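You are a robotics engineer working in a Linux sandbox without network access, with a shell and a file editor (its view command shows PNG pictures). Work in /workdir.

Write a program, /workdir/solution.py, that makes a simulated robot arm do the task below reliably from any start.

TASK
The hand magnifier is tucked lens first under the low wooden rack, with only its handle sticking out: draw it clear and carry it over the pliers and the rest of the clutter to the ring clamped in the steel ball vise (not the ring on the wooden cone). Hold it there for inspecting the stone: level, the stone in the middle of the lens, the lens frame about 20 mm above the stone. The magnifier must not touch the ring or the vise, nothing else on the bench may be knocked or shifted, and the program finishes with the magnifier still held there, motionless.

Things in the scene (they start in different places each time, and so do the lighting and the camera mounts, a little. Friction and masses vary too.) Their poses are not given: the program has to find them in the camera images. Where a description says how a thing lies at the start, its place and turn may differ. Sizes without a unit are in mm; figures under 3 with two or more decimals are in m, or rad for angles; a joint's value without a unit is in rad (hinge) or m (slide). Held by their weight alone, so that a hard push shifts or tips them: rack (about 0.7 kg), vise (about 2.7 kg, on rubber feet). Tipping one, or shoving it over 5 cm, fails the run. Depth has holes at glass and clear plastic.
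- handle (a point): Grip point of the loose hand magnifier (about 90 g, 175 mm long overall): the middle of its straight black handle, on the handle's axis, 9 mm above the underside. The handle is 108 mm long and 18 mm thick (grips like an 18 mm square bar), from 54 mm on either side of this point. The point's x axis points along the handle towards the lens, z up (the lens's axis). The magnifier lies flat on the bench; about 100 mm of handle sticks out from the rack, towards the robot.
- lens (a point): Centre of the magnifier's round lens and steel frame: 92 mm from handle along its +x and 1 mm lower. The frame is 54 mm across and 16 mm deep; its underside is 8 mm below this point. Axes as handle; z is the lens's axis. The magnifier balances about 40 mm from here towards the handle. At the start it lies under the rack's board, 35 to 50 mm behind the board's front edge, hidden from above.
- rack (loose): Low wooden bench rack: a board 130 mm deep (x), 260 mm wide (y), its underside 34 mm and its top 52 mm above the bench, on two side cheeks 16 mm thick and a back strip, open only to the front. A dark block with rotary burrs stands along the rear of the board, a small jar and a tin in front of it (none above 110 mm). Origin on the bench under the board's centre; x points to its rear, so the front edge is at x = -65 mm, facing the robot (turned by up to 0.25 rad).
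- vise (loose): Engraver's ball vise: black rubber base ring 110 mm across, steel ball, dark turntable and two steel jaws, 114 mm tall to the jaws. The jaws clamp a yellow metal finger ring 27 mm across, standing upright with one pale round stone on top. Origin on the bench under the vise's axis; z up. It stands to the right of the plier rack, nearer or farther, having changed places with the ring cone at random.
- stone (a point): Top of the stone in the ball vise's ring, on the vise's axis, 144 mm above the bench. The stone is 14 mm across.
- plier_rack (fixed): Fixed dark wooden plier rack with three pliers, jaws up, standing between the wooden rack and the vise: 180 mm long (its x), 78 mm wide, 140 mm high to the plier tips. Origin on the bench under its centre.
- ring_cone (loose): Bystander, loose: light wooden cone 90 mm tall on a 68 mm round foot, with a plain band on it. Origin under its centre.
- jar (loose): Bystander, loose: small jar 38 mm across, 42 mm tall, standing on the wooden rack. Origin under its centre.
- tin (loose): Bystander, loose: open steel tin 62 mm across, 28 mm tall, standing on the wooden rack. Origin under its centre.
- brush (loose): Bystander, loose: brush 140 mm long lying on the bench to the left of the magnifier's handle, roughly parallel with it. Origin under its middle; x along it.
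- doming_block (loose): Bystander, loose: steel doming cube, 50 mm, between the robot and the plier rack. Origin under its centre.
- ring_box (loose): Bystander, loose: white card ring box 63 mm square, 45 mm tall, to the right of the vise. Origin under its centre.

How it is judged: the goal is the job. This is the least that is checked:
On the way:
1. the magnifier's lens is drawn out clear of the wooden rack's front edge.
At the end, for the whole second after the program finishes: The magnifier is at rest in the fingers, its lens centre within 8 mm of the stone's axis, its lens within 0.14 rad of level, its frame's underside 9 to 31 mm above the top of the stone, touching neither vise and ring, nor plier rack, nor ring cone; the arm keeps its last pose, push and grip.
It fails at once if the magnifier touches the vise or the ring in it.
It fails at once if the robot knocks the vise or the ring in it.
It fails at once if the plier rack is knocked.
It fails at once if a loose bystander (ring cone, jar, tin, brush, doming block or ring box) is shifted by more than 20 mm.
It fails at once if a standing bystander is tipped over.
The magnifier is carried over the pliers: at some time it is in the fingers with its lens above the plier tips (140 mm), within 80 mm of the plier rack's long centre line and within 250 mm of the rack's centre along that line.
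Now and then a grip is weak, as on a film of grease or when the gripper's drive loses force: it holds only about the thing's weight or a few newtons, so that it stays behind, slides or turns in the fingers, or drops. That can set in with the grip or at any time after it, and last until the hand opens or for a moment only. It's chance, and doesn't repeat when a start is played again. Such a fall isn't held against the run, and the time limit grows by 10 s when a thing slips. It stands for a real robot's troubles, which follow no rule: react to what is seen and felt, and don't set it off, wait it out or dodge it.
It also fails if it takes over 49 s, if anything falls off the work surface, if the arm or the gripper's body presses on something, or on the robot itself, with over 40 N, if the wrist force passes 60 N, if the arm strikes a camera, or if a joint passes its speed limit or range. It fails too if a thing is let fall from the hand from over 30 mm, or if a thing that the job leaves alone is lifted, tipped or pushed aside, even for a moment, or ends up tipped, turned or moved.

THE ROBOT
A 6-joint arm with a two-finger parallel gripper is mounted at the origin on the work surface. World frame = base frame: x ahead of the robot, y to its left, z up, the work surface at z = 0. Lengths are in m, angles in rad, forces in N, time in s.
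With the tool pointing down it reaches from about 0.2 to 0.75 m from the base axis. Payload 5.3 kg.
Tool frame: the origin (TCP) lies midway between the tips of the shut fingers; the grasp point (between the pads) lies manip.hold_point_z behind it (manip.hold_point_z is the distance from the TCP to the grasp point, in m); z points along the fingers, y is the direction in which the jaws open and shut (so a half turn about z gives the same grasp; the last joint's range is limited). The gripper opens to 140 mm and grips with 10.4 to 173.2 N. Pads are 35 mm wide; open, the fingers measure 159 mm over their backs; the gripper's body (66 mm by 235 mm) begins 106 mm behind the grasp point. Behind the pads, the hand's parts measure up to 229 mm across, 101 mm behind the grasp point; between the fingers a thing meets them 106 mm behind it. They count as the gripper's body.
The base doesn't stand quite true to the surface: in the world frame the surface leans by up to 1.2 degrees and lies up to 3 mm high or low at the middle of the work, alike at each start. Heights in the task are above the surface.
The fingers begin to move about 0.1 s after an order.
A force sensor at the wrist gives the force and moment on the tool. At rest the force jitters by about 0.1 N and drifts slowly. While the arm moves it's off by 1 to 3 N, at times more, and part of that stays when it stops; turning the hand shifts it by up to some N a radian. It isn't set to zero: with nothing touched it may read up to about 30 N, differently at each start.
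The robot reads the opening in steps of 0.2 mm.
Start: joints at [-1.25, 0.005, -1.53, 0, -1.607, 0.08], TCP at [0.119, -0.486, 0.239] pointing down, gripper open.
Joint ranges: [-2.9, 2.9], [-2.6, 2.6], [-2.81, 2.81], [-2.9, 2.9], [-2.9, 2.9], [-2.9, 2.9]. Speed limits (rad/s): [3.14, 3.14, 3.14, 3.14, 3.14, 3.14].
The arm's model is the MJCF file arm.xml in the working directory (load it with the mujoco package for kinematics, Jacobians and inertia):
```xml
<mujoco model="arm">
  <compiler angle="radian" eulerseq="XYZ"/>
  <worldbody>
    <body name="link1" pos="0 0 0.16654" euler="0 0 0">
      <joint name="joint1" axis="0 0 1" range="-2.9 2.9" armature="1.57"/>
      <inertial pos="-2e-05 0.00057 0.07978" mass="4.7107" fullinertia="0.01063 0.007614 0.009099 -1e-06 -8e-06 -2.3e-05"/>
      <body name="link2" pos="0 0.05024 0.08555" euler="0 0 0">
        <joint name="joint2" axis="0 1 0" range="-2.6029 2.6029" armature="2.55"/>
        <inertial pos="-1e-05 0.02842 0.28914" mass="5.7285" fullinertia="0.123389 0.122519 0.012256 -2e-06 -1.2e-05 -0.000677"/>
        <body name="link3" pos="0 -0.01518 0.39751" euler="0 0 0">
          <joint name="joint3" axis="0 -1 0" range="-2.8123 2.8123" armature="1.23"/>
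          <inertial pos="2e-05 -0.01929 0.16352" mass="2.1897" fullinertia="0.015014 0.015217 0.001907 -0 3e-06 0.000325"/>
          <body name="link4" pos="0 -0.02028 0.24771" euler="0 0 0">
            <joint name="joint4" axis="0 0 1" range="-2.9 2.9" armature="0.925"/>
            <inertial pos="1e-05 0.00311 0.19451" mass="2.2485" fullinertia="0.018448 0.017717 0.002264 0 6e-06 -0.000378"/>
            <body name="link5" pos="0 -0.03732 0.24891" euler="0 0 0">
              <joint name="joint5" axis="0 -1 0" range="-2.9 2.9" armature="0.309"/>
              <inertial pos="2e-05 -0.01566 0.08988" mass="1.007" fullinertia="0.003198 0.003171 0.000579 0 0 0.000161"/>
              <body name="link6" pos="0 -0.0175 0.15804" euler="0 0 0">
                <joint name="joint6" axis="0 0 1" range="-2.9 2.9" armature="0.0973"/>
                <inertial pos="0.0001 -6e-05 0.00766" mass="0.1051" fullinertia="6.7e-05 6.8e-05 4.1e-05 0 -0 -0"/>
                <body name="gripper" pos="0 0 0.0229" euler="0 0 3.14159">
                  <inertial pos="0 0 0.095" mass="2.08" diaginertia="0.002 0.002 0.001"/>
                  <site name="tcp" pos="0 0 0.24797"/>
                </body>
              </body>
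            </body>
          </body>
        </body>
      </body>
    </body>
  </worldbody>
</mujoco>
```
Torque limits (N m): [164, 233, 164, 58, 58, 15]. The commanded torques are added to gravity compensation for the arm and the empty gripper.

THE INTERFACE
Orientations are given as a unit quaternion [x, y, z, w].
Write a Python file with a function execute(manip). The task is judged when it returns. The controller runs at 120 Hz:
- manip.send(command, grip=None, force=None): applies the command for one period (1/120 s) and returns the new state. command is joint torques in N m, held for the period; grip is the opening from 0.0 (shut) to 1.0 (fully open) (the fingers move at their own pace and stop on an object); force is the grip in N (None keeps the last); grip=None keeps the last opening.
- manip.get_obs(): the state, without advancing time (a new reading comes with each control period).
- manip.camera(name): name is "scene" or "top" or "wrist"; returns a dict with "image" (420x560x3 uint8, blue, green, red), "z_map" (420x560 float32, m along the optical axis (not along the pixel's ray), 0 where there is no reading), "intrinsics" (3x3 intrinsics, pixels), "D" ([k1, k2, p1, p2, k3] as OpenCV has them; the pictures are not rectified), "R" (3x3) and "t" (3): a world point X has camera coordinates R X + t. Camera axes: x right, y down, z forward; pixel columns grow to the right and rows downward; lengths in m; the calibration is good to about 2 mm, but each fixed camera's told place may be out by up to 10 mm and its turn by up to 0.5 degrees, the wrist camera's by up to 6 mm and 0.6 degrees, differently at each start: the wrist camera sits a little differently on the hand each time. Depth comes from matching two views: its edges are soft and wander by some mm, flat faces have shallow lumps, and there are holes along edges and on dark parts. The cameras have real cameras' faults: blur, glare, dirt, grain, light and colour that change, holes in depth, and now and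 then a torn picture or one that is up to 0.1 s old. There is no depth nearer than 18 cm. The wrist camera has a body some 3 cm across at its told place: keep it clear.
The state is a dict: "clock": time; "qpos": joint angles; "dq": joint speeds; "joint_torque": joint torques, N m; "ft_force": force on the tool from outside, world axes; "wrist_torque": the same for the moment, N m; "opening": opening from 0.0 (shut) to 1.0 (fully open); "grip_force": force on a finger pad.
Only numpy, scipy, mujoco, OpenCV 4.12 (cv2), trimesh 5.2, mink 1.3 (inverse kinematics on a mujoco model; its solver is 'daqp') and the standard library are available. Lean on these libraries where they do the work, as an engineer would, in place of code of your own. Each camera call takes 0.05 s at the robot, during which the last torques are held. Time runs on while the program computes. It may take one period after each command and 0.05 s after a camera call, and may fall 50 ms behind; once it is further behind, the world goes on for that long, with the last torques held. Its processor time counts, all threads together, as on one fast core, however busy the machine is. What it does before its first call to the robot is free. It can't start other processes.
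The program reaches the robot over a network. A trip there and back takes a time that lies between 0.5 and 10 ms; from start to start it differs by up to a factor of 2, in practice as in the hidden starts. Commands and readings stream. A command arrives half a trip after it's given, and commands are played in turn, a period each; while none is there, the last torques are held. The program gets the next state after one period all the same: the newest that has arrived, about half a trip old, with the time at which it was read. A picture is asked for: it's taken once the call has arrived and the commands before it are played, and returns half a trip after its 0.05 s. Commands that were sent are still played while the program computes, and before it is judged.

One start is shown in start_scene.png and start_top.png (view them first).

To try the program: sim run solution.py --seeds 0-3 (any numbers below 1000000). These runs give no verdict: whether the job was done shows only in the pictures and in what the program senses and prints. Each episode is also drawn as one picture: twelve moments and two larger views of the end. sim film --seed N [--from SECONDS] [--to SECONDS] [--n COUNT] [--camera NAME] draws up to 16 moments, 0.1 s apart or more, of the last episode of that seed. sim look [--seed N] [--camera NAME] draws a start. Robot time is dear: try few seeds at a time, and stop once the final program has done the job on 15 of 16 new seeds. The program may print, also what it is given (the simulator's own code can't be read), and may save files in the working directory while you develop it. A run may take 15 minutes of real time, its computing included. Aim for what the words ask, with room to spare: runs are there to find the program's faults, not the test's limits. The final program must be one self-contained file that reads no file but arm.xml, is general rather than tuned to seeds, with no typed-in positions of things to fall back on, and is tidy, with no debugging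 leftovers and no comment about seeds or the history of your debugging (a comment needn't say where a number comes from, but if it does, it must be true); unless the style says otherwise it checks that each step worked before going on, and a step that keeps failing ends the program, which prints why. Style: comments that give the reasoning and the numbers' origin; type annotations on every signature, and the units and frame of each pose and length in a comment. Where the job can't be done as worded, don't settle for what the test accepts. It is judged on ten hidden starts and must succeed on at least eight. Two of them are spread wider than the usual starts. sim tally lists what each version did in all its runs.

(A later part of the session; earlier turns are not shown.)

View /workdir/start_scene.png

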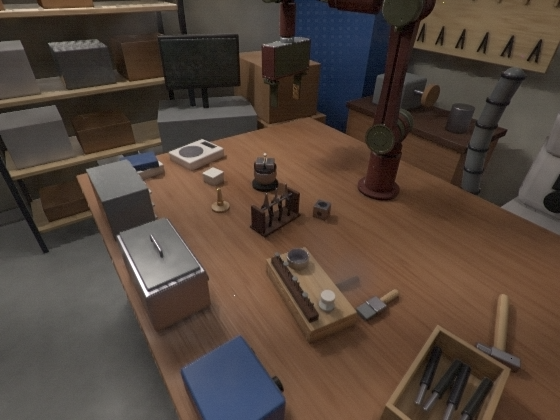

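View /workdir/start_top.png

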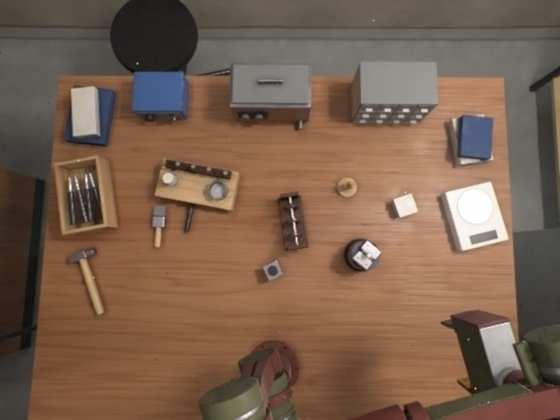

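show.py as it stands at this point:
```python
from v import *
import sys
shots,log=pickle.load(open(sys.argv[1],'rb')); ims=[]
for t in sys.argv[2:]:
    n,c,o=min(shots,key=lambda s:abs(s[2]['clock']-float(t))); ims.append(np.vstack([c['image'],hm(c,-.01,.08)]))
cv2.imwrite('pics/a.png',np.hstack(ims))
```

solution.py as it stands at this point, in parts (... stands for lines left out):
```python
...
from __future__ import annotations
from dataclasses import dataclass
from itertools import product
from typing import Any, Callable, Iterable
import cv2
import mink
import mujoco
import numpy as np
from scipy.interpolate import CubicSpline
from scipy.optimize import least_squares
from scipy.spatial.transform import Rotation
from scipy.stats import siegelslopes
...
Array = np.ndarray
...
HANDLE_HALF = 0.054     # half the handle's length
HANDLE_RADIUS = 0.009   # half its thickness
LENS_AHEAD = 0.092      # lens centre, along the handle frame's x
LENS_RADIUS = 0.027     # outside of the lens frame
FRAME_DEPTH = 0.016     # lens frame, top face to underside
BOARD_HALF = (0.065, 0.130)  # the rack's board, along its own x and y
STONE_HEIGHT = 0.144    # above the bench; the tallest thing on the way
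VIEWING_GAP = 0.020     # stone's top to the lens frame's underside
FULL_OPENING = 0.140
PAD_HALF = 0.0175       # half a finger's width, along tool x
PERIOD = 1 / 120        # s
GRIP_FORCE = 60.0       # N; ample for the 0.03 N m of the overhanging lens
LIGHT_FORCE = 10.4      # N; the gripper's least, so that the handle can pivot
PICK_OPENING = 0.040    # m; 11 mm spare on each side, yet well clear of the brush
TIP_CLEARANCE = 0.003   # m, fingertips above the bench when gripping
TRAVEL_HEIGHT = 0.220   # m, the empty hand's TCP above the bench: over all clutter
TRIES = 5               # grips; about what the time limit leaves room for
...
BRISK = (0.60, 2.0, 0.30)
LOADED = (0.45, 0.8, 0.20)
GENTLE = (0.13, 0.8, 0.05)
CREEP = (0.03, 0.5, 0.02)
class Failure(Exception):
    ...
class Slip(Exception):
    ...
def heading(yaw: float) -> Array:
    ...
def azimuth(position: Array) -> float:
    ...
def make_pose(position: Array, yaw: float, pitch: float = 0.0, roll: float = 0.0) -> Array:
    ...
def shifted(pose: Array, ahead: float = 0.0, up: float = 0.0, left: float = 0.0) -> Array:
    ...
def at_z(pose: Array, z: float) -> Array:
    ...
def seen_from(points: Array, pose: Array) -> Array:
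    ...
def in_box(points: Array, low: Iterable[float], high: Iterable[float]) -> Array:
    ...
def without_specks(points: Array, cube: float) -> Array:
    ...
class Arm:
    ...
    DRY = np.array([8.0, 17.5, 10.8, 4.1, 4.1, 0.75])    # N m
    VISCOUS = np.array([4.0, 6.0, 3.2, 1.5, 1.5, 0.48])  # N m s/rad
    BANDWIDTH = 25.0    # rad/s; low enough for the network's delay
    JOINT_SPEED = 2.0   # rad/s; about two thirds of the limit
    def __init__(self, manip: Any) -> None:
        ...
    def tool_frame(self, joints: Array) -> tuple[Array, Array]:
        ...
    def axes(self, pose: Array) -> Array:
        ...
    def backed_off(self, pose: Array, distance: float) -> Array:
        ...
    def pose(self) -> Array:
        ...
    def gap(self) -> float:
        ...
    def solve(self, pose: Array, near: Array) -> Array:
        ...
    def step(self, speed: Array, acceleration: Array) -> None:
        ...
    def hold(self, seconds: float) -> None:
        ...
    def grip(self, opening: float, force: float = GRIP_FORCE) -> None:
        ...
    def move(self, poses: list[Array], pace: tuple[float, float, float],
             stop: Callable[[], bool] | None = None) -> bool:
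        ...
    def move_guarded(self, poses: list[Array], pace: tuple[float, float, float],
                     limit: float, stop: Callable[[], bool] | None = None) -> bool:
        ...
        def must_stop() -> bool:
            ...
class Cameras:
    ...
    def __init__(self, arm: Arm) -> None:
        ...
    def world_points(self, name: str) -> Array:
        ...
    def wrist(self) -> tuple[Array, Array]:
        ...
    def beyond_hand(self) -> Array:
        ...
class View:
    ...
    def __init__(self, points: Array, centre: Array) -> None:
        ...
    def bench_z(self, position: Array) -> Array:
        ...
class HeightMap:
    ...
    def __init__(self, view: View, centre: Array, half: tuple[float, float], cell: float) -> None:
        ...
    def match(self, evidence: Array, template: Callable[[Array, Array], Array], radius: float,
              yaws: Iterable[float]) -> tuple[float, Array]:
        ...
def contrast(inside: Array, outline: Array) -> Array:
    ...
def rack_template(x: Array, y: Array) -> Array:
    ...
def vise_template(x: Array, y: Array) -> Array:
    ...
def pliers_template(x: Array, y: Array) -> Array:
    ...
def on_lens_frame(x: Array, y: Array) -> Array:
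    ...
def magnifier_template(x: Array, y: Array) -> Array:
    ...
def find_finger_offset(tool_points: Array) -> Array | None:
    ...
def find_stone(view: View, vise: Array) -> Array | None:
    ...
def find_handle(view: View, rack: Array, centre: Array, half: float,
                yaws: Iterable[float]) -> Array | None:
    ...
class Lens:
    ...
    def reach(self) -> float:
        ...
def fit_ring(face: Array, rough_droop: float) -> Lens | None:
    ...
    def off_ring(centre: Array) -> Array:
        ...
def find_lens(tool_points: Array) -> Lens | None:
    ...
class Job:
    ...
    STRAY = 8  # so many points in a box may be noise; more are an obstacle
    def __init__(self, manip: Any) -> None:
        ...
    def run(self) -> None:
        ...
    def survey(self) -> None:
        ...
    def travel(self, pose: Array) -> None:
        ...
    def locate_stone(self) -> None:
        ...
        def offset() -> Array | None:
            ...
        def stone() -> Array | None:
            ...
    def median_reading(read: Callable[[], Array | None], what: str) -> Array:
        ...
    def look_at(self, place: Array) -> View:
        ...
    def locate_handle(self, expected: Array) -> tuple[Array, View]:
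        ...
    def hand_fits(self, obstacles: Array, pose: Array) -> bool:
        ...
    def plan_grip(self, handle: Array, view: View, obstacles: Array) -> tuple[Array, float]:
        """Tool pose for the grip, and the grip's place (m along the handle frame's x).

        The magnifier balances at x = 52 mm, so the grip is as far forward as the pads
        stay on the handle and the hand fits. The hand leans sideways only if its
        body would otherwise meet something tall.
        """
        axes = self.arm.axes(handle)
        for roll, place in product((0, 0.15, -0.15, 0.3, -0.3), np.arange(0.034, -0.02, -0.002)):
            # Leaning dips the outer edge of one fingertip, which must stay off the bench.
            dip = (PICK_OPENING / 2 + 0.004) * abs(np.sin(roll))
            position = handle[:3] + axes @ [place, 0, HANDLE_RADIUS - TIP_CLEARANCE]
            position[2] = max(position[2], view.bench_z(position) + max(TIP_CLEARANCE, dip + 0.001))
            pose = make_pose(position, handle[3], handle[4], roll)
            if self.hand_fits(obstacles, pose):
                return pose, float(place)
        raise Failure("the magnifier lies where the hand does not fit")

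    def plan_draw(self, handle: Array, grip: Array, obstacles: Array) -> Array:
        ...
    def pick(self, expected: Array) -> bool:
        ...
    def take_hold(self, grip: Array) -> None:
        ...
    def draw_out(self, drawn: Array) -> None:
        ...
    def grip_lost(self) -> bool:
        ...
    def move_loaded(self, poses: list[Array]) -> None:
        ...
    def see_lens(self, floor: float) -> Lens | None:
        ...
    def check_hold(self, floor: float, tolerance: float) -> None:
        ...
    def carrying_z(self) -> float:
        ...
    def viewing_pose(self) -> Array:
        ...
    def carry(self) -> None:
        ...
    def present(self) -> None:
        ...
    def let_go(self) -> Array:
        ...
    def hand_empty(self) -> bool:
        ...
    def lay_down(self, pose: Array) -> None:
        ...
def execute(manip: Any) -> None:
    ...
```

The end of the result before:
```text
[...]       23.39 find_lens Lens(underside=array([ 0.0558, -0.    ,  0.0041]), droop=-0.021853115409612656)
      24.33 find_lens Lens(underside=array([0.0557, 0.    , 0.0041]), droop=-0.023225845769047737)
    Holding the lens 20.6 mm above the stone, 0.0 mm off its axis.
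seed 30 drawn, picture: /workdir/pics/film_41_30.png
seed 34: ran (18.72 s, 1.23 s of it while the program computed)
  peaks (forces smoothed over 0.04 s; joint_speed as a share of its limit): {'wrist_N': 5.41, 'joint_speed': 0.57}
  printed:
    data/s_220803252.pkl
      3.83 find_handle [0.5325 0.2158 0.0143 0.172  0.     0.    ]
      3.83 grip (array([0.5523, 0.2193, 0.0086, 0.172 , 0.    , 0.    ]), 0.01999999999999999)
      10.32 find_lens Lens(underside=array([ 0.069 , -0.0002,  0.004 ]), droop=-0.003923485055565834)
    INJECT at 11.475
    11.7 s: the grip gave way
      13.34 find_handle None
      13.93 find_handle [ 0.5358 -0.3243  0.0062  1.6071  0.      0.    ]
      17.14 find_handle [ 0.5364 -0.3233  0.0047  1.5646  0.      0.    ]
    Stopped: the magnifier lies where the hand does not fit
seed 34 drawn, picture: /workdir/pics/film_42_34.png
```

```bash
cd /workdir; python show.py data/s_220803252.pkl 13.9 17.1
```

View /workdir/pics/a.png

View /workdir/pics/film_39_31.png

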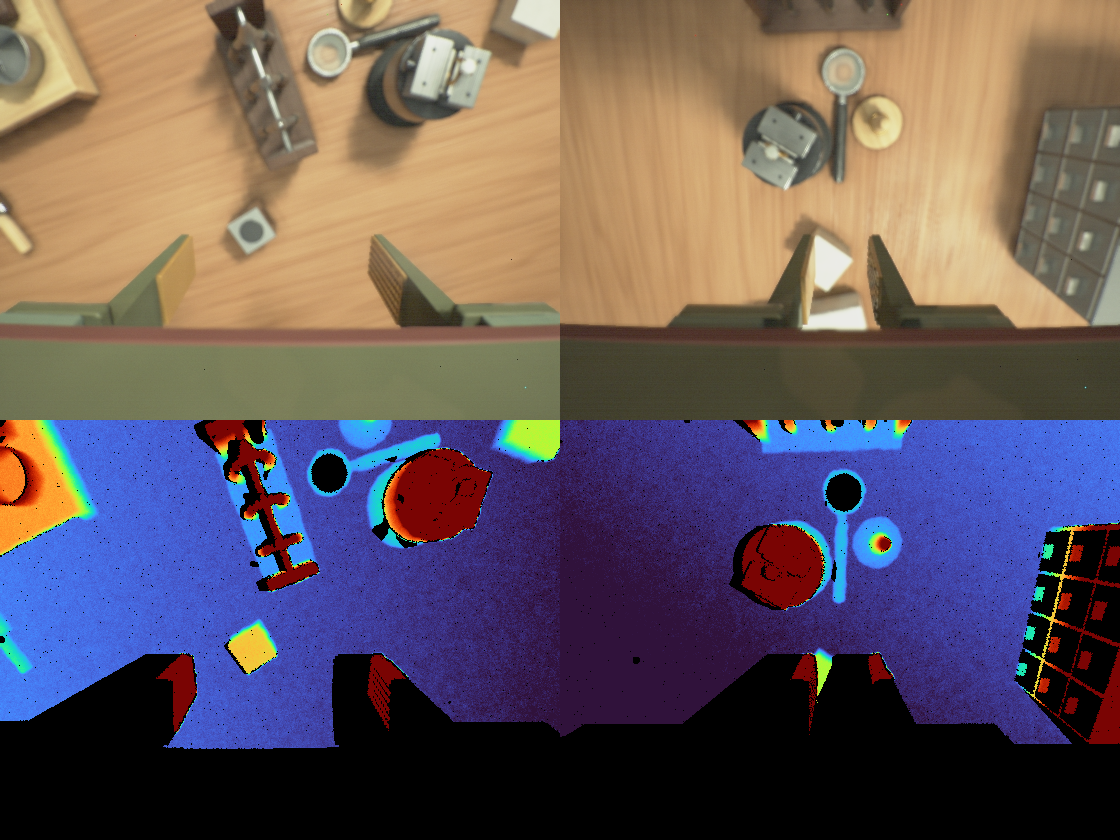

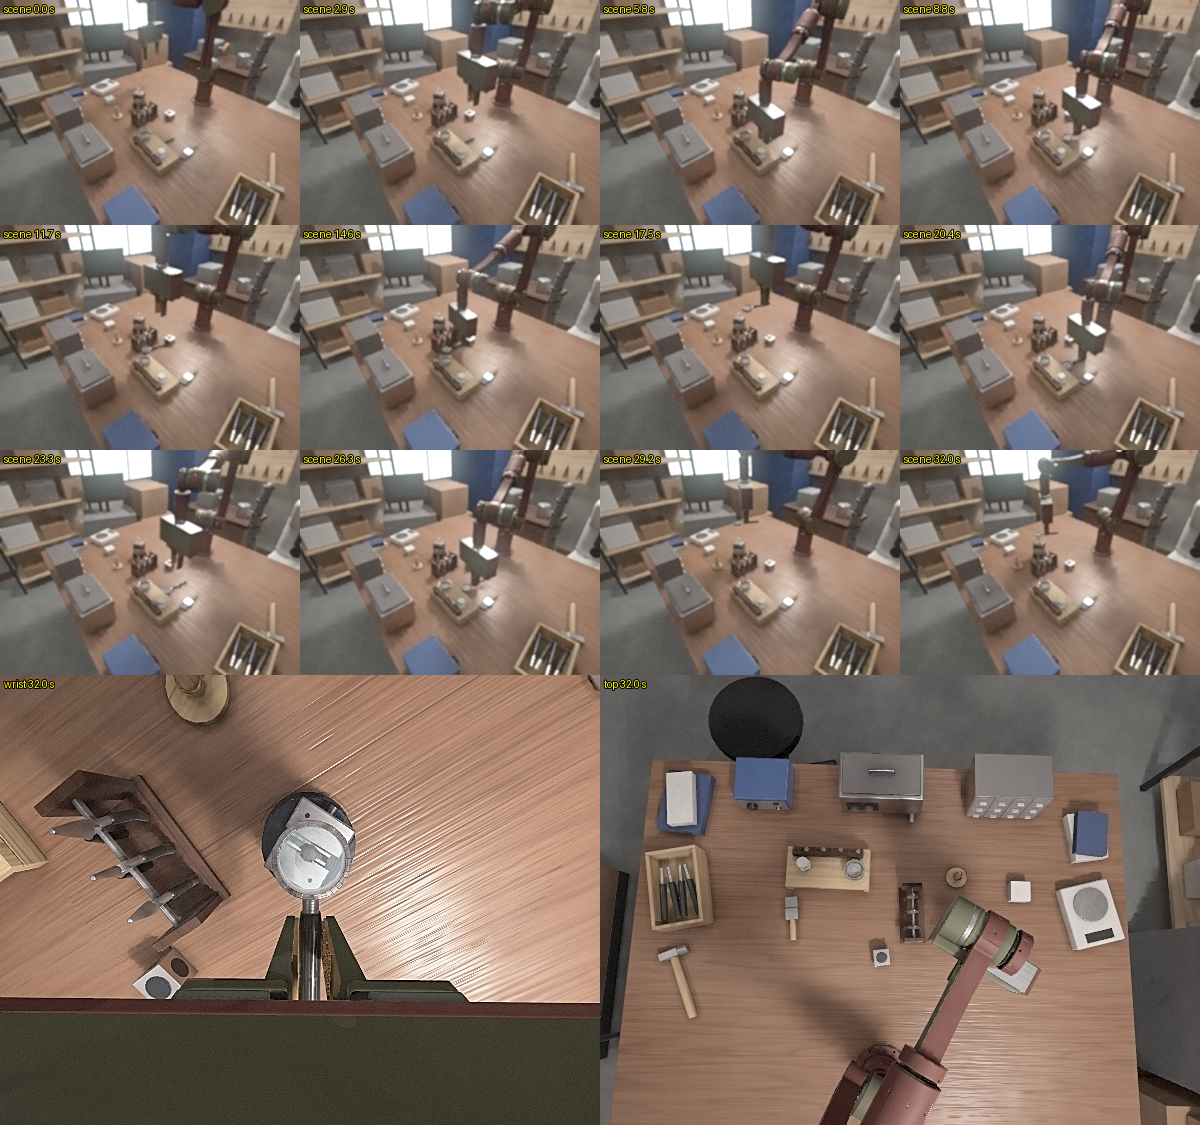

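```bash
cd /workdir; sed -i 's/np.arange(0.034, -0.02, -0.002)/np.arange(0.034, -0.037, -0.002)/' solution.py; sed -n '385,460p;520,900p' solution.py; awk 'length>104' solution.py
```

```text
def magnifier_template(x: Array, y: Array) -> Array:
    """Handle and lens frame (together they score 1), with free room round the handle."""
    handle = (np.abs(x) < HANDLE_HALF) & (np.abs(y) < HANDLE_RADIUS)
    body = handle | on_lens_frame(x, y)
    around = (x > -HANDLE_HALF - 0.012) & (x < HANDLE_HALF) & (np.abs(y) < 0.024) & ~handle
    return (body - 0.5 * around) / body.sum()


def find_finger_offset(tool_points: Array) -> Array | None:
    """Shift (m, tool frame) that puts the fingers, seen 18 mm apart, where they truly are."""
    near = tool_points[in_box(tool_points, (0.0, -0.04, -0.04), (0.035, 0.04, 0.04))]
    shanks = near[(near[:, 2] > -0.030) & (near[:, 2] < -0.008)]  # clear of the blurred tips
    if len(shanks) < 150:  # usually several hundred
        return None
    front = np.median(shanks[:, 0])
    faces = near[np.abs(near[:, 0] - front) < 0.0015]
    middle = np.percentile(faces[:, 1], [2, 98]).mean()
    # The faces' 95th percentile lies 6.8 mm short of the TCP (found by touching the bench).
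    return np.array([PAD_HALF - front, -middle, -0.0068 - np.percentile(faces[:, 2], 95)])


def find_stone(view: View, vise: Array) -> Array | None:
    """The stone's top (m, world), given the vise's rough pose."""
    grid = HeightMap(view, vise, (0.075, 0.075), 0.0015)
    # The turntable is some 90 mm high; the opening removes stray edge points.
    high = cv2.morphologyEx((grid.heights > 0.085).astype(np.uint8), cv2.MORPH_OPEN, np.ones((3, 3)))
    turntable = grid.xy[(high > 0) & (np.linalg.norm(grid.xy - vise[:2], axis=2) < 0.072)]
    if len(turntable) < 1200:  # whole, it fills some 2800 cells
        return None
    # Its middle marks the axis. The stone's own top does that better, but may
    # be a hole in the depth; whole, it fills some 150 pixels.
    outline = cv2.moments(cv2.convexHull(turntable.astype(np.float32)))
    axis = np.array([outline["m10"], outline["m01"]]) / outline["m00"]
    xy = view.points[:, :2]
    stone = xy[(np.linalg.norm(xy - axis, axis=1) < 0.015)
               & (np.abs(view.heights - STONE_HEIGHT) < 0.005)]
    if len(stone) > 100:
        axis = stone.mean(axis=0)
    return np.r_[axis, view.bench_z(axis) + STONE_HEIGHT]


def find_handle(view: View, rack: Array, centre: Array, half: float,
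                yaws: Iterable[float]) -> Array | None:
    """Pose of the handle frame, looked for within `half` (m) of `centre` (m, world)."""
    grid = HeightMap(view, centre, (half, half), 0.003)
    # Handle and lens frame are ridges under 33 mm wide, whatever they lie on.
    disc = cv2.getStructuringElement(cv2.MORPH_ELLIPSE, (11, 11))
    filled = np.where(grid.unseen, cv2.morphologyEx(grid.heights, cv2.MORPH_CLOSE, np.ones((5, 5))),
                      grid.heights)
    ridges = cv2.morphologyEx(filled, cv2.MORPH_TOPHAT, disc) > 0.008
    # What the board covers, or no depth shows, speaks neither for nor against.
    cells = np.dstack([grid.xy, grid.heights])
    from_rack = seen_from(cells, rack)[..., :2]
    covered = (np.abs(from_rack) < np.add(BOARD_HALF, 0.02)).all(axis=2) & (filled > 0.035)
    evidence = np.where(covered | (grid.unseen & ~ridges), 0.5, ridges)
    score, pose = grid.match(evidence, magnifier_template, 0.125, yaws)
    # With the lens hidden the score is about 0.7. A bar with bare bench where the
    # lens should be is something else, or the handle taken end for end.
    from_handle = seen_from(cells, pose)
    ring = evidence[on_lens_frame(from_handle[..., 0], from_handle[..., 1])]
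    if score < 0.55 or len(ring) == 0 or ring.mean() < 0.3:
        return None

    # Refine on slices across the handle, 6 mm each; medians ride out holes.
    strip = seen_from(view.points[view.heights > 0.008], pose)
    strip = strip[in_box(strip, (-HANDLE_HALF - 0.015, -0.015, 0), (HANDLE_HALF, 0.015, 0.2))]
    slices = []
    for x in np.arange(-0.045, 0.036, 0.006):
        cut = strip[np.abs(strip[:, 0] - x) < 0.003]
        if len(cut) >= 8:
            crest = np.percentile(cut[:, 2], 85)
            sides = cut[np.abs(cut[:, 2] - crest) < 0.007, 1]
            if len(sides) >= 4:
                slices.append((x, (sides.min() + sides.max()) / 2, crest))
    if len(slices) < 6:
        return None
            break
        levels = np.outer(np.cos(droops), points[:, 2]) - np.outer(np.sin(droops), points[:, 0])
        levels = 1000 * (levels - levels.min())  # mm
        layers = np.array([np.bincount(row, minlength=500) for row in levels.astype(int)])
        votes = layers[:, :-2] + layers[:, 1:-1] + layers[:, 2:]
        best, layer = np.unravel_index(votes.argmax(), votes.shape)
        in_layer = np.abs(levels[best] - (layer + 1.5)) < 2.5
        lens = fit_ring(points[in_layer], droops[best])
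        if lens is not None:
            return lens
        points = points[~in_layer]
    return None


# ---------------------------------------------------------------- the job

class Job:
    """The steps of the job, and what they learn about the bench."""

    STRAY = 8  # so many points in a box may be noise; more are an obstacle

    def __init__(self, manip: Any) -> None:
        self.arm = Arm(manip)
        self.cameras = Cameras(self.arm)
        self.rack = self.pliers = self.vise = np.zeros(6)  # rough poses, on the bench
        self.clutter = np.zeros((0, 3))      # m, world: the top camera's tall points
        self.stone = np.zeros(3)             # m, world: the stone's top
        self.lens = Lens(np.zeros(3), 0.0)   # as last measured, or as a new grip should give
        self.lift_off = np.zeros(6)          # tool pose from which the latest lift began
        self.clearing: Array | None = None   # pose on bare bench where the lens once lay

    def run(self) -> None:
        """Do the job, gripping afresh after each slip."""
        self.survey()
        self.locate_stone()
        # Handle pose by the description: its middle is 50 mm out from the board's edge.
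        expected = shifted(self.rack, ahead=-BOARD_HALF[0] - 0.050)
        for attempt in range(TRIES):
            if attempt:
                expected = self.let_go()
            try:
                if self.pick(expected):
                    self.carry()
                    self.present()
                    return
            except Slip as slip:
                print(f"{self.arm.state['clock']:.1f} s: {slip}")
        self.let_go()
        raise Failure(f"no grip held in {TRIES} tries")

    # ---- finding things

    def survey(self) -> None:
        """Find the bench's level, the rack, the vise and the pliers with the top camera."""
        middle = np.array([0.475, 0.0])  # m, world: the middle of the arm's reach, straight ahead
        for _ in range(3):
            view = View(self.cameras.world_points("top"), middle)
            grid = HeightMap(view, middle, (0.35, 0.65), 0.005)
            heights, y = grid.heights, grid.xy[..., 1]
            # The height bands (m) bracket the described heights.
            rack_score, self.rack = grid.match((heights > 0.035) & (heights < 0.115),
                                               rack_template, 0.175, np.arange(-0.48, 0.5, 0.04))
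            vise_score, self.vise = grid.match((heights > 0.075) & (heights < 0.160) & (y < self.rack[1]),
                                               vise_template, 0.080, [0.0])
            between = (y > self.vise[1] + 0.055) & (y < self.rack[1] - BOARD_HALF[1])
            pliers_score, self.pliers = grid.match((heights > 0.060) & (heights < 0.160) & between,
                                                   pliers_template, 0.140, np.arange(-0.6, 0.65, 0.15))
            # True matches score about 0.85, 0.9 and 0.55.
            if rack_score > 0.6 and vise_score > 0.55 and pliers_score > 0.25:
                self.arm.level = Rotation.from_rotvec([view.plane[1], -view.plane[0], 0]).as_matrix()
                tall = (view.heights > 0.035) & (view.heights < 0.200)
                self.clutter = without_specks(view.points[tall], 0.012)
                return
        raise Failure(f"cannot find the rack, vise and pliers (scores {rack_score:.2f}, "
                      f"{vise_score:.2f}, {pliers_score:.2f})")

    def travel(self, pose: Array) -> None:
        """Take the empty hand to `pose`, which is above the clutter, and settle for a picture."""
        here = self.arm.pose()
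        if here[2] < pose[2] - 0.02:  # first out the way it came in
            self.arm.move([self.arm.backed_off(here, pose[2] - here[2])], BRISK)
        self.arm.move([pose], BRISK)
        self.arm.hold(0.15)  # a picture may be 0.1 s old

    def locate_stone(self) -> None:
        """Calibrate the wrist camera, then measure the stone before the lens can hide it.

        The hand stands nearly as it will at the end, so that the errors of arm and
        camera are the same both times.
        """
        self.arm.opening = 2 * HANDLE_RADIUS
        above = make_pose(self.vise[:3] + [0, 0, TRAVEL_HEIGHT], azimuth(self.vise))
        self.travel(shifted(above, ahead=-0.070))

        def offset() -> Array | None:
            return find_finger_offset(self.cameras.wrist()[1])

        def stone() -> Array | None:
            return find_stone(View(self.cameras.beyond_hand(), self.vise), self.vise)

        self.cameras.wrist_offset = self.median_reading(offset, "fingers")
        self.stone = self.median_reading(stone, "stone")

    @staticmethod
    def median_reading(read: Callable[[], Array | None], what: str) -> Array:
        """Median of three good readings, which outvotes a torn or holed picture."""
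        readings = []
        for _ in range(8):
            reading = read()
            if reading is not None:
                readings.append(reading)
            if len(readings) == 3:
                return np.median(readings, axis=0)
        raise Failure(f"the wrist camera cannot make out the {what}")

    def look_at(self, place: Array) -> View:
        """Wrist view of the pose `place`, from far enough back that no finger hides it."""
        spot = at_z(shifted(place, ahead=-0.070), self.stone[2] - STONE_HEIGHT + TRAVEL_HEIGHT)
        spot[:2] *= np.clip(np.hypot(*spot[:2]), 0.25, 0.72) / np.hypot(*spot[:2])  # in reach
        self.travel(make_pose(spot[:3], spot[3]))
        # The holes on the black handle move from one picture to the next.
        return View(np.vstack([self.cameras.beyond_hand() for _ in range(2)]), place)

    def locate_handle(self, expected: Array) -> tuple[Array, View]:
        """The handle's pose and the view it was found in, starting at the pose `expected`."""
        view = self.look_at(expected)
        near = np.arange(-0.42, 0.45, 0.06)  # rad from the expected yaw
        handle = find_handle(view, self.rack, expected, 0.17, expected[3] + near)
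        if handle is not None and np.linalg.norm(handle[:2] - expected[:2]) < 0.06:
            return handle, view
        # It has fallen: look all round, then along the rest of its way.
        for place in (expected, self.pliers, self.vise, shifted(self.rack, ahead=-0.15)):
            place = make_pose(place[:3], azimuth(place))
            self.arm.opening = FULL_OPENING  # to see between the fingers
            rough = find_handle(self.look_at(place), self.rack, place, 0.40,
                                np.arange(-np.pi, np.pi, 0.09))
            if rough is not None:
                self.arm.opening = PICK_OPENING
                view = self.look_at(rough)
                handle = find_handle(view, self.rack, rough, 0.17, rough[3] + np.r_[near, near + np.pi])
                if handle is not None:
                    return handle, view
        raise Failure("cannot find the magnifier")

    # ---- taking the magnifier

    def hand_fits(self, obstacles: Array, pose: Array) -> bool:
        """Whether the open hand can come down to `pose` among `obstacles` (m, world)."""
        points = (obstacles - pose[:3]) @ self.arm.axes(pose)
        points[:, :2] = np.abs(points[:, :2])
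        # Tool frame, with 7 mm to spare. The fingers are 10 mm thick at the pads;
        # the body, 66 by 235 mm, starts with the parts 112 mm behind the TCP.
        fingers = in_box(points, (-1, -1, -1), (PAD_HALF + 0.007, PICK_OPENING / 2 + 0.017, 0))
        body = in_box(points, (-1, -1, -1), (0.040, 0.125, -0.105))
        return bool(np.sum(fingers | body) <= self.STRAY)

    def plan_grip(self, handle: Array, view: View, obstacles: Array) -> tuple[Array, float]:
        """Tool pose for the grip, and the grip's place (m along the handle frame's x).

        The magnifier balances at x = 52 mm, so the grip is as far forward as the pads
        stay on the handle and the hand fits. The hand leans sideways only if its
        body would otherwise meet something tall.
        """
        axes = self.arm.axes(handle)
        for roll, place in product((0, 0.15, -0.15, 0.3, -0.3), np.arange(0.034, -0.037, -0.002)):
            # Leaning dips the outer edge of one fingertip, which must stay off the bench.
            dip = (PICK_OPENING / 2 + 0.004) * abs(np.sin(roll))
            position = handle[:3] + axes @ [place, 0, HANDLE_RADIUS - TIP_CLEARANCE]
            position[2] = max(position[2], view.bench_z(position) + max(TIP_CLEARANCE, dip + 0.001))
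            pose = make_pose(position, handle[3], handle[4], roll)
            if self.hand_fits(obstacles, pose):
                return pose, float(place)
        raise Failure("the magnifier lies where the hand does not fit")

    def plan_draw(self, handle: Array, grip: Array, obstacles: Array) -> Array:
        """Tool pose at which the lens is 20 mm clear of whatever is over it."""
        end = LENS_AHEAD + LENS_RADIUS  # m, handle frame: the frame's far rim
        local = seen_from(obstacles, handle)
        over_lens = in_box(local, (LENS_AHEAD - 0.02, -0.02, 0.02), (end + 0.01, 0.02, 0.06))
        if over_lens.sum() < 10 * self.STRAY:
            return grip
        roof = local[in_box(local, (0, -0.035, 0.02), (end + 0.02, 0.035, 0.06))]
        distance = end + 0.020 - np.percentile(roof[:, 0], 0.5)
        # Straight back if there is room, else at a slant. The top camera shows what
        # stands behind the hand; 30 mm a side covers the handle and that camera's error.
        behind = seen_from(self.clutter, shifted(handle, ahead=-HANDLE_HALF))
        for slant in (0, 0.15, -0.15, 0.3, -0.3):
            pose = shifted(grip, ahead=-distance, left=slant * distance)
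            lane = behind + np.outer(behind[:, 0], [0, slant, 0])
            blocked = in_box(lane, (-distance - 0.015, -0.030, -1), (0, 0.030, 1))
            if blocked.sum() <= self.STRAY and self.hand_fits(obstacles, pose):
                return pose
        raise Failure("no room to draw the magnifier out")

    def pick(self, expected: Array) -> bool:
        """Grip the handle near the pose `expected`, draw it clear and lift it.

        Returns False after a makeshift grip, which serves only to get the magnifier
        out of a cramped place: one that leans, or one so far back on the handle that
        the lens comes nearer to the wrist camera than its depth reaches.
        """
        arm = self.arm
        arm.opening = PICK_OPENING
        handle, view = self.locate_handle(expected)
        raised = without_specks(view.points[view.heights > 0.008], 0.005)
        local = (raised - handle[:3]) @ arm.axes(handle)  # handle frame, but with z down
        itself = (in_box(local, (-0.065, -0.015, -0.015), (0.070, 0.015, 1))
                  | in_box(local, (0.058, -0.033, -0.015), (0.125, 0.033, 1)))
        obstacles = raised[~itself & in_box(local, (-0.2, -0.2, -1), (0.2, 0.2, 1))]
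        grip, place = self.plan_grip(handle, view, obstacles)
        drawn = self.plan_draw(handle, grip, obstacles)
        sound = place > 0.007 and not grip[4:].any()

        self.take_hold(grip)
        below = (handle[:3] - grip[:3]) @ arm.axes(grip)[:, 2] + HANDLE_RADIUS  # m, tool z
        self.lens = Lens(np.array([LENS_AHEAD - place, 0, below]), 0.0)
        bench = float(view.bench_z(drawn))  # m, world z
        if drawn is not grip:
            self.draw_out(drawn)
            if not sound:
                return False
            # Only a lens that came along may be lifted: else it would lift the rack.
            self.check_hold(bench + 0.008, 0.010)
        if self.clearing is None:
            self.clearing = at_z(shifted(make_pose(drawn[:3], drawn[3]), LENS_AHEAD - place), bench)
        if sound:
            # The first check under the full weight is made where a fall does no harm.
            self.move_loaded([arm.backed_off(drawn, 0.025)])
            self.check_hold(bench + 0.018, 0.010)
        self.move_loaded([at_z(arm.backed_off(drawn, self.carrying_z() - bench), self.carrying_z())])
        return sound

    def take_hold(self, grip: Array) -> None:
        """Come down to the tool pose `grip`, ever more slowly, and close the fingers."""
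        arm = self.arm
        self.lift_off = grip
        arm.move([arm.backed_off(grip, 0.170)], BRISK)  # still above all clutter
        # The force limits (N) lie above the sensor's error at each pace.
        if not (arm.move_guarded([arm.backed_off(grip, 0.060)], LOADED, 12.0)
                and arm.move_guarded([arm.backed_off(grip, 0.008)], GENTLE, 12.0)):
            raise Slip("the hand met something on the way down")
        if not arm.move_guarded([grip], CREEP, 7.0):
            arm.move([arm.backed_off(arm.pose(), 0.002)], CREEP)  # the bench came early
        arm.grip(0.0)
        if self.grip_lost():
            raise Slip("the fingers did not close firmly on the handle")

    def draw_out(self, drawn: Array) -> None:
        """Pull back to the tool pose `drawn`, 5 mm up: off the bench, 11 mm under the board."""
        self.lift_off = drawn
        raised = shifted(self.arm.pose(), up=0.005)
        self.move_loaded([raised])
        if not self.arm.move_guarded([at_z(drawn, raised[2])], LOADED, 8.0, self.grip_lost):
            raise Slip("the magnifier caught on something, or the grip gave way")

    # ---- holding it

    def grip_lost(self) -> bool:
        """Whether the pads have lost their force or are not on an 18 mm bar."""
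        return (self.arm.state["grip_force"] < 0.3 * GRIP_FORCE
                or abs(self.arm.gap() - 2 * HANDLE_RADIUS) > 0.005)

    def move_loaded(self, poses: list[Array]) -> None:
        """Carry the magnifier through the tool `poses`, feeling the grip all the way."""
        if not self.arm.move(poses, LOADED, self.grip_lost):
            raise Slip("the grip gave way")

    def see_lens(self, floor: float) -> Lens | None:
        """The lens in the hand, from the points above world z = `floor` (m)."""
        world, tool = self.cameras.wrist()
        return find_lens(tool[world[:, 2] > floor])

    def check_hold(self, floor: float, tolerance: float) -> None:
        """Measure the lens above `floor` (m, world z); it may have moved by `tolerance` (m)."""
        self.arm.hold(0.1)  # a picture may be 0.1 s old
        for _ in range(3):  # one bad picture is no slip
            lens = self.see_lens(floor)
            if self.grip_lost():
                raise Slip("the grip gave way")
            # A firm grip shows under 0.03 rad of droop.
            if (lens is not None and abs(lens.droop) < 0.10
                    and np.linalg.norm(lens.underside - self.lens.underside) < tolerance):
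                self.lens = lens
                return
        raise Slip("the magnifier slid or turned in the fingers")

    def carrying_z(self) -> float:
        """World z (m) of the TCP at which even a lens that swings down clears all by 25 mm."""
        return self.stone[2] + self.lens.reach() + 0.025

    def viewing_pose(self) -> Array:
        """Tool pose that puts the lens, as last measured, level and centred over the stone."""
        pose = make_pose(self.stone, azimuth(self.vise), -self.lens.droop)
        pose[:3] += VIEWING_GAP * self.arm.level[:, 2] - self.arm.axes(pose) @ self.lens.underside
        return pose

    def carry(self) -> None:
        """Carry the lens over the middle of the plier rack to above the stone."""
        floor = self.stone[2] + 0.012  # m, world z: above stone and pliers
        self.check_hold(floor, 0.003)
        over_pliers = shifted(make_pose(self.pliers[:3], azimuth(self.pliers)),
                              ahead=-self.lens.underside[0])
        way = (over_pliers, self.viewing_pose())
        self.move_loaded([at_z(pose, self.carrying_z()) for pose in way])
        self.check_hold(floor, 0.003)

    def present(self) -> None:
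        """Lower the lens to the viewing gap and confirm where it has come to rest."""
        for _ in range(3):
            self.move_loaded([self.viewing_pose()])
            self.check_hold(self.stone[2] + 0.012, 0.003)
            position, axes = self.arm.tool_frame(self.arm.state["qpos"])
            offset = (position + axes @ self.lens.underside - self.stone) @ self.arm.level
            if np.linalg.norm(offset - [0, 0, VIEWING_GAP]) < 0.0025:
                print(f"Holding the lens {1000 * offset[2]:.1f} mm above the stone, "
                      f"{1000 * np.hypot(*offset[:2]):.1f} mm off its axis.")
                return
        raise Failure("the lens does not settle over the stone")

    # ---- after a slip

    def let_go(self) -> Array:
        """Put down whatever is still held; return the handle's likely pose."""
        arm = self.arm
        here = arm.pose()
        if arm.opening == 0 and not self.hand_empty():
            low = here[2] < self.carrying_z() - 0.01
            rising = low and np.linalg.norm(here[:2] - self.lift_off[:2]) < 0.02
            if here[2] < self.lift_off[2] + 0.012 or self.clearing is None:
                arm.move_guarded([at_z(here, self.lift_off[2])], CREEP, 15.0)
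            elif rising:
                self.lay_down(self.lift_off)
            else:
                if low:  # on the way down to the stone: back off from it while rising
                    arm.move([at_z(shifted(here, ahead=-0.04), self.carrying_z())], LOADED)
                ahead, _, below = self.lens.underside
                rest = shifted(self.clearing, ahead=-ahead, up=max(below, TIP_CLEARANCE))
                if arm.move([at_z(rest, self.carrying_z())], LOADED, self.hand_empty):
                    self.lay_down(rest)
        arm.grip(PICK_OPENING)
        return arm.pose()

    def hand_empty(self) -> bool:
        """Whether the fingers have shut further than the handle would let them."""
        return self.arm.gap() < HANDLE_RADIUS

    def lay_down(self, pose: Array) -> None:
        """Lay the magnifier flat, ending at the tool `pose`.

        A drooping lens lands on its far rim. The hand then swings down about that
        rim, gripping lightly so that the handle turns back between the pads.
        """
        self.arm.hold(0.1)
        lens = self.see_lens(max(pose[2] + 0.005, self.arm.pose()[2] - 0.15))
        reach = (lens or self.lens).reach()
        # A lens that cannot be seen hangs as steeply as the bench lets it.
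        steepest = np.arcsin(np.clip((self.arm.pose()[2] - pose[2]) / reach, 0.05, 1))
        droop = np.clip(lens.droop + 0.1, 0.05, steepest) if lens else steepest
        arc = [shifted(pose, ahead=reach * (1 - np.cos(angle)), up=reach * np.sin(angle) + 0.002)
               for angle in np.linspace(droop, 0, 5)]
        # Should it fall on the way, the fingers must not come down on top of it.
        if self.arm.move_guarded(arc[:1], LOADED, 20.0, self.hand_empty):
            self.arm.force = LIGHT_FORCE
            self.arm.hold(0.1)
            self.arm.move_guarded(arc[1:], GENTLE, 25.0, self.hand_empty)


def execute(manip: Any) -> None:
    """Do the job, or print why it could not be done."""
    job = Job(manip)
    try:
        job.run()
    except Failure as failure:
        print(f"Stopped: {failure}")
    job.arm.hold(0.1)
            vise_score, self.vise = grid.match((heights > 0.075) & (heights < 0.160) & (y < self.rack[1]),
```

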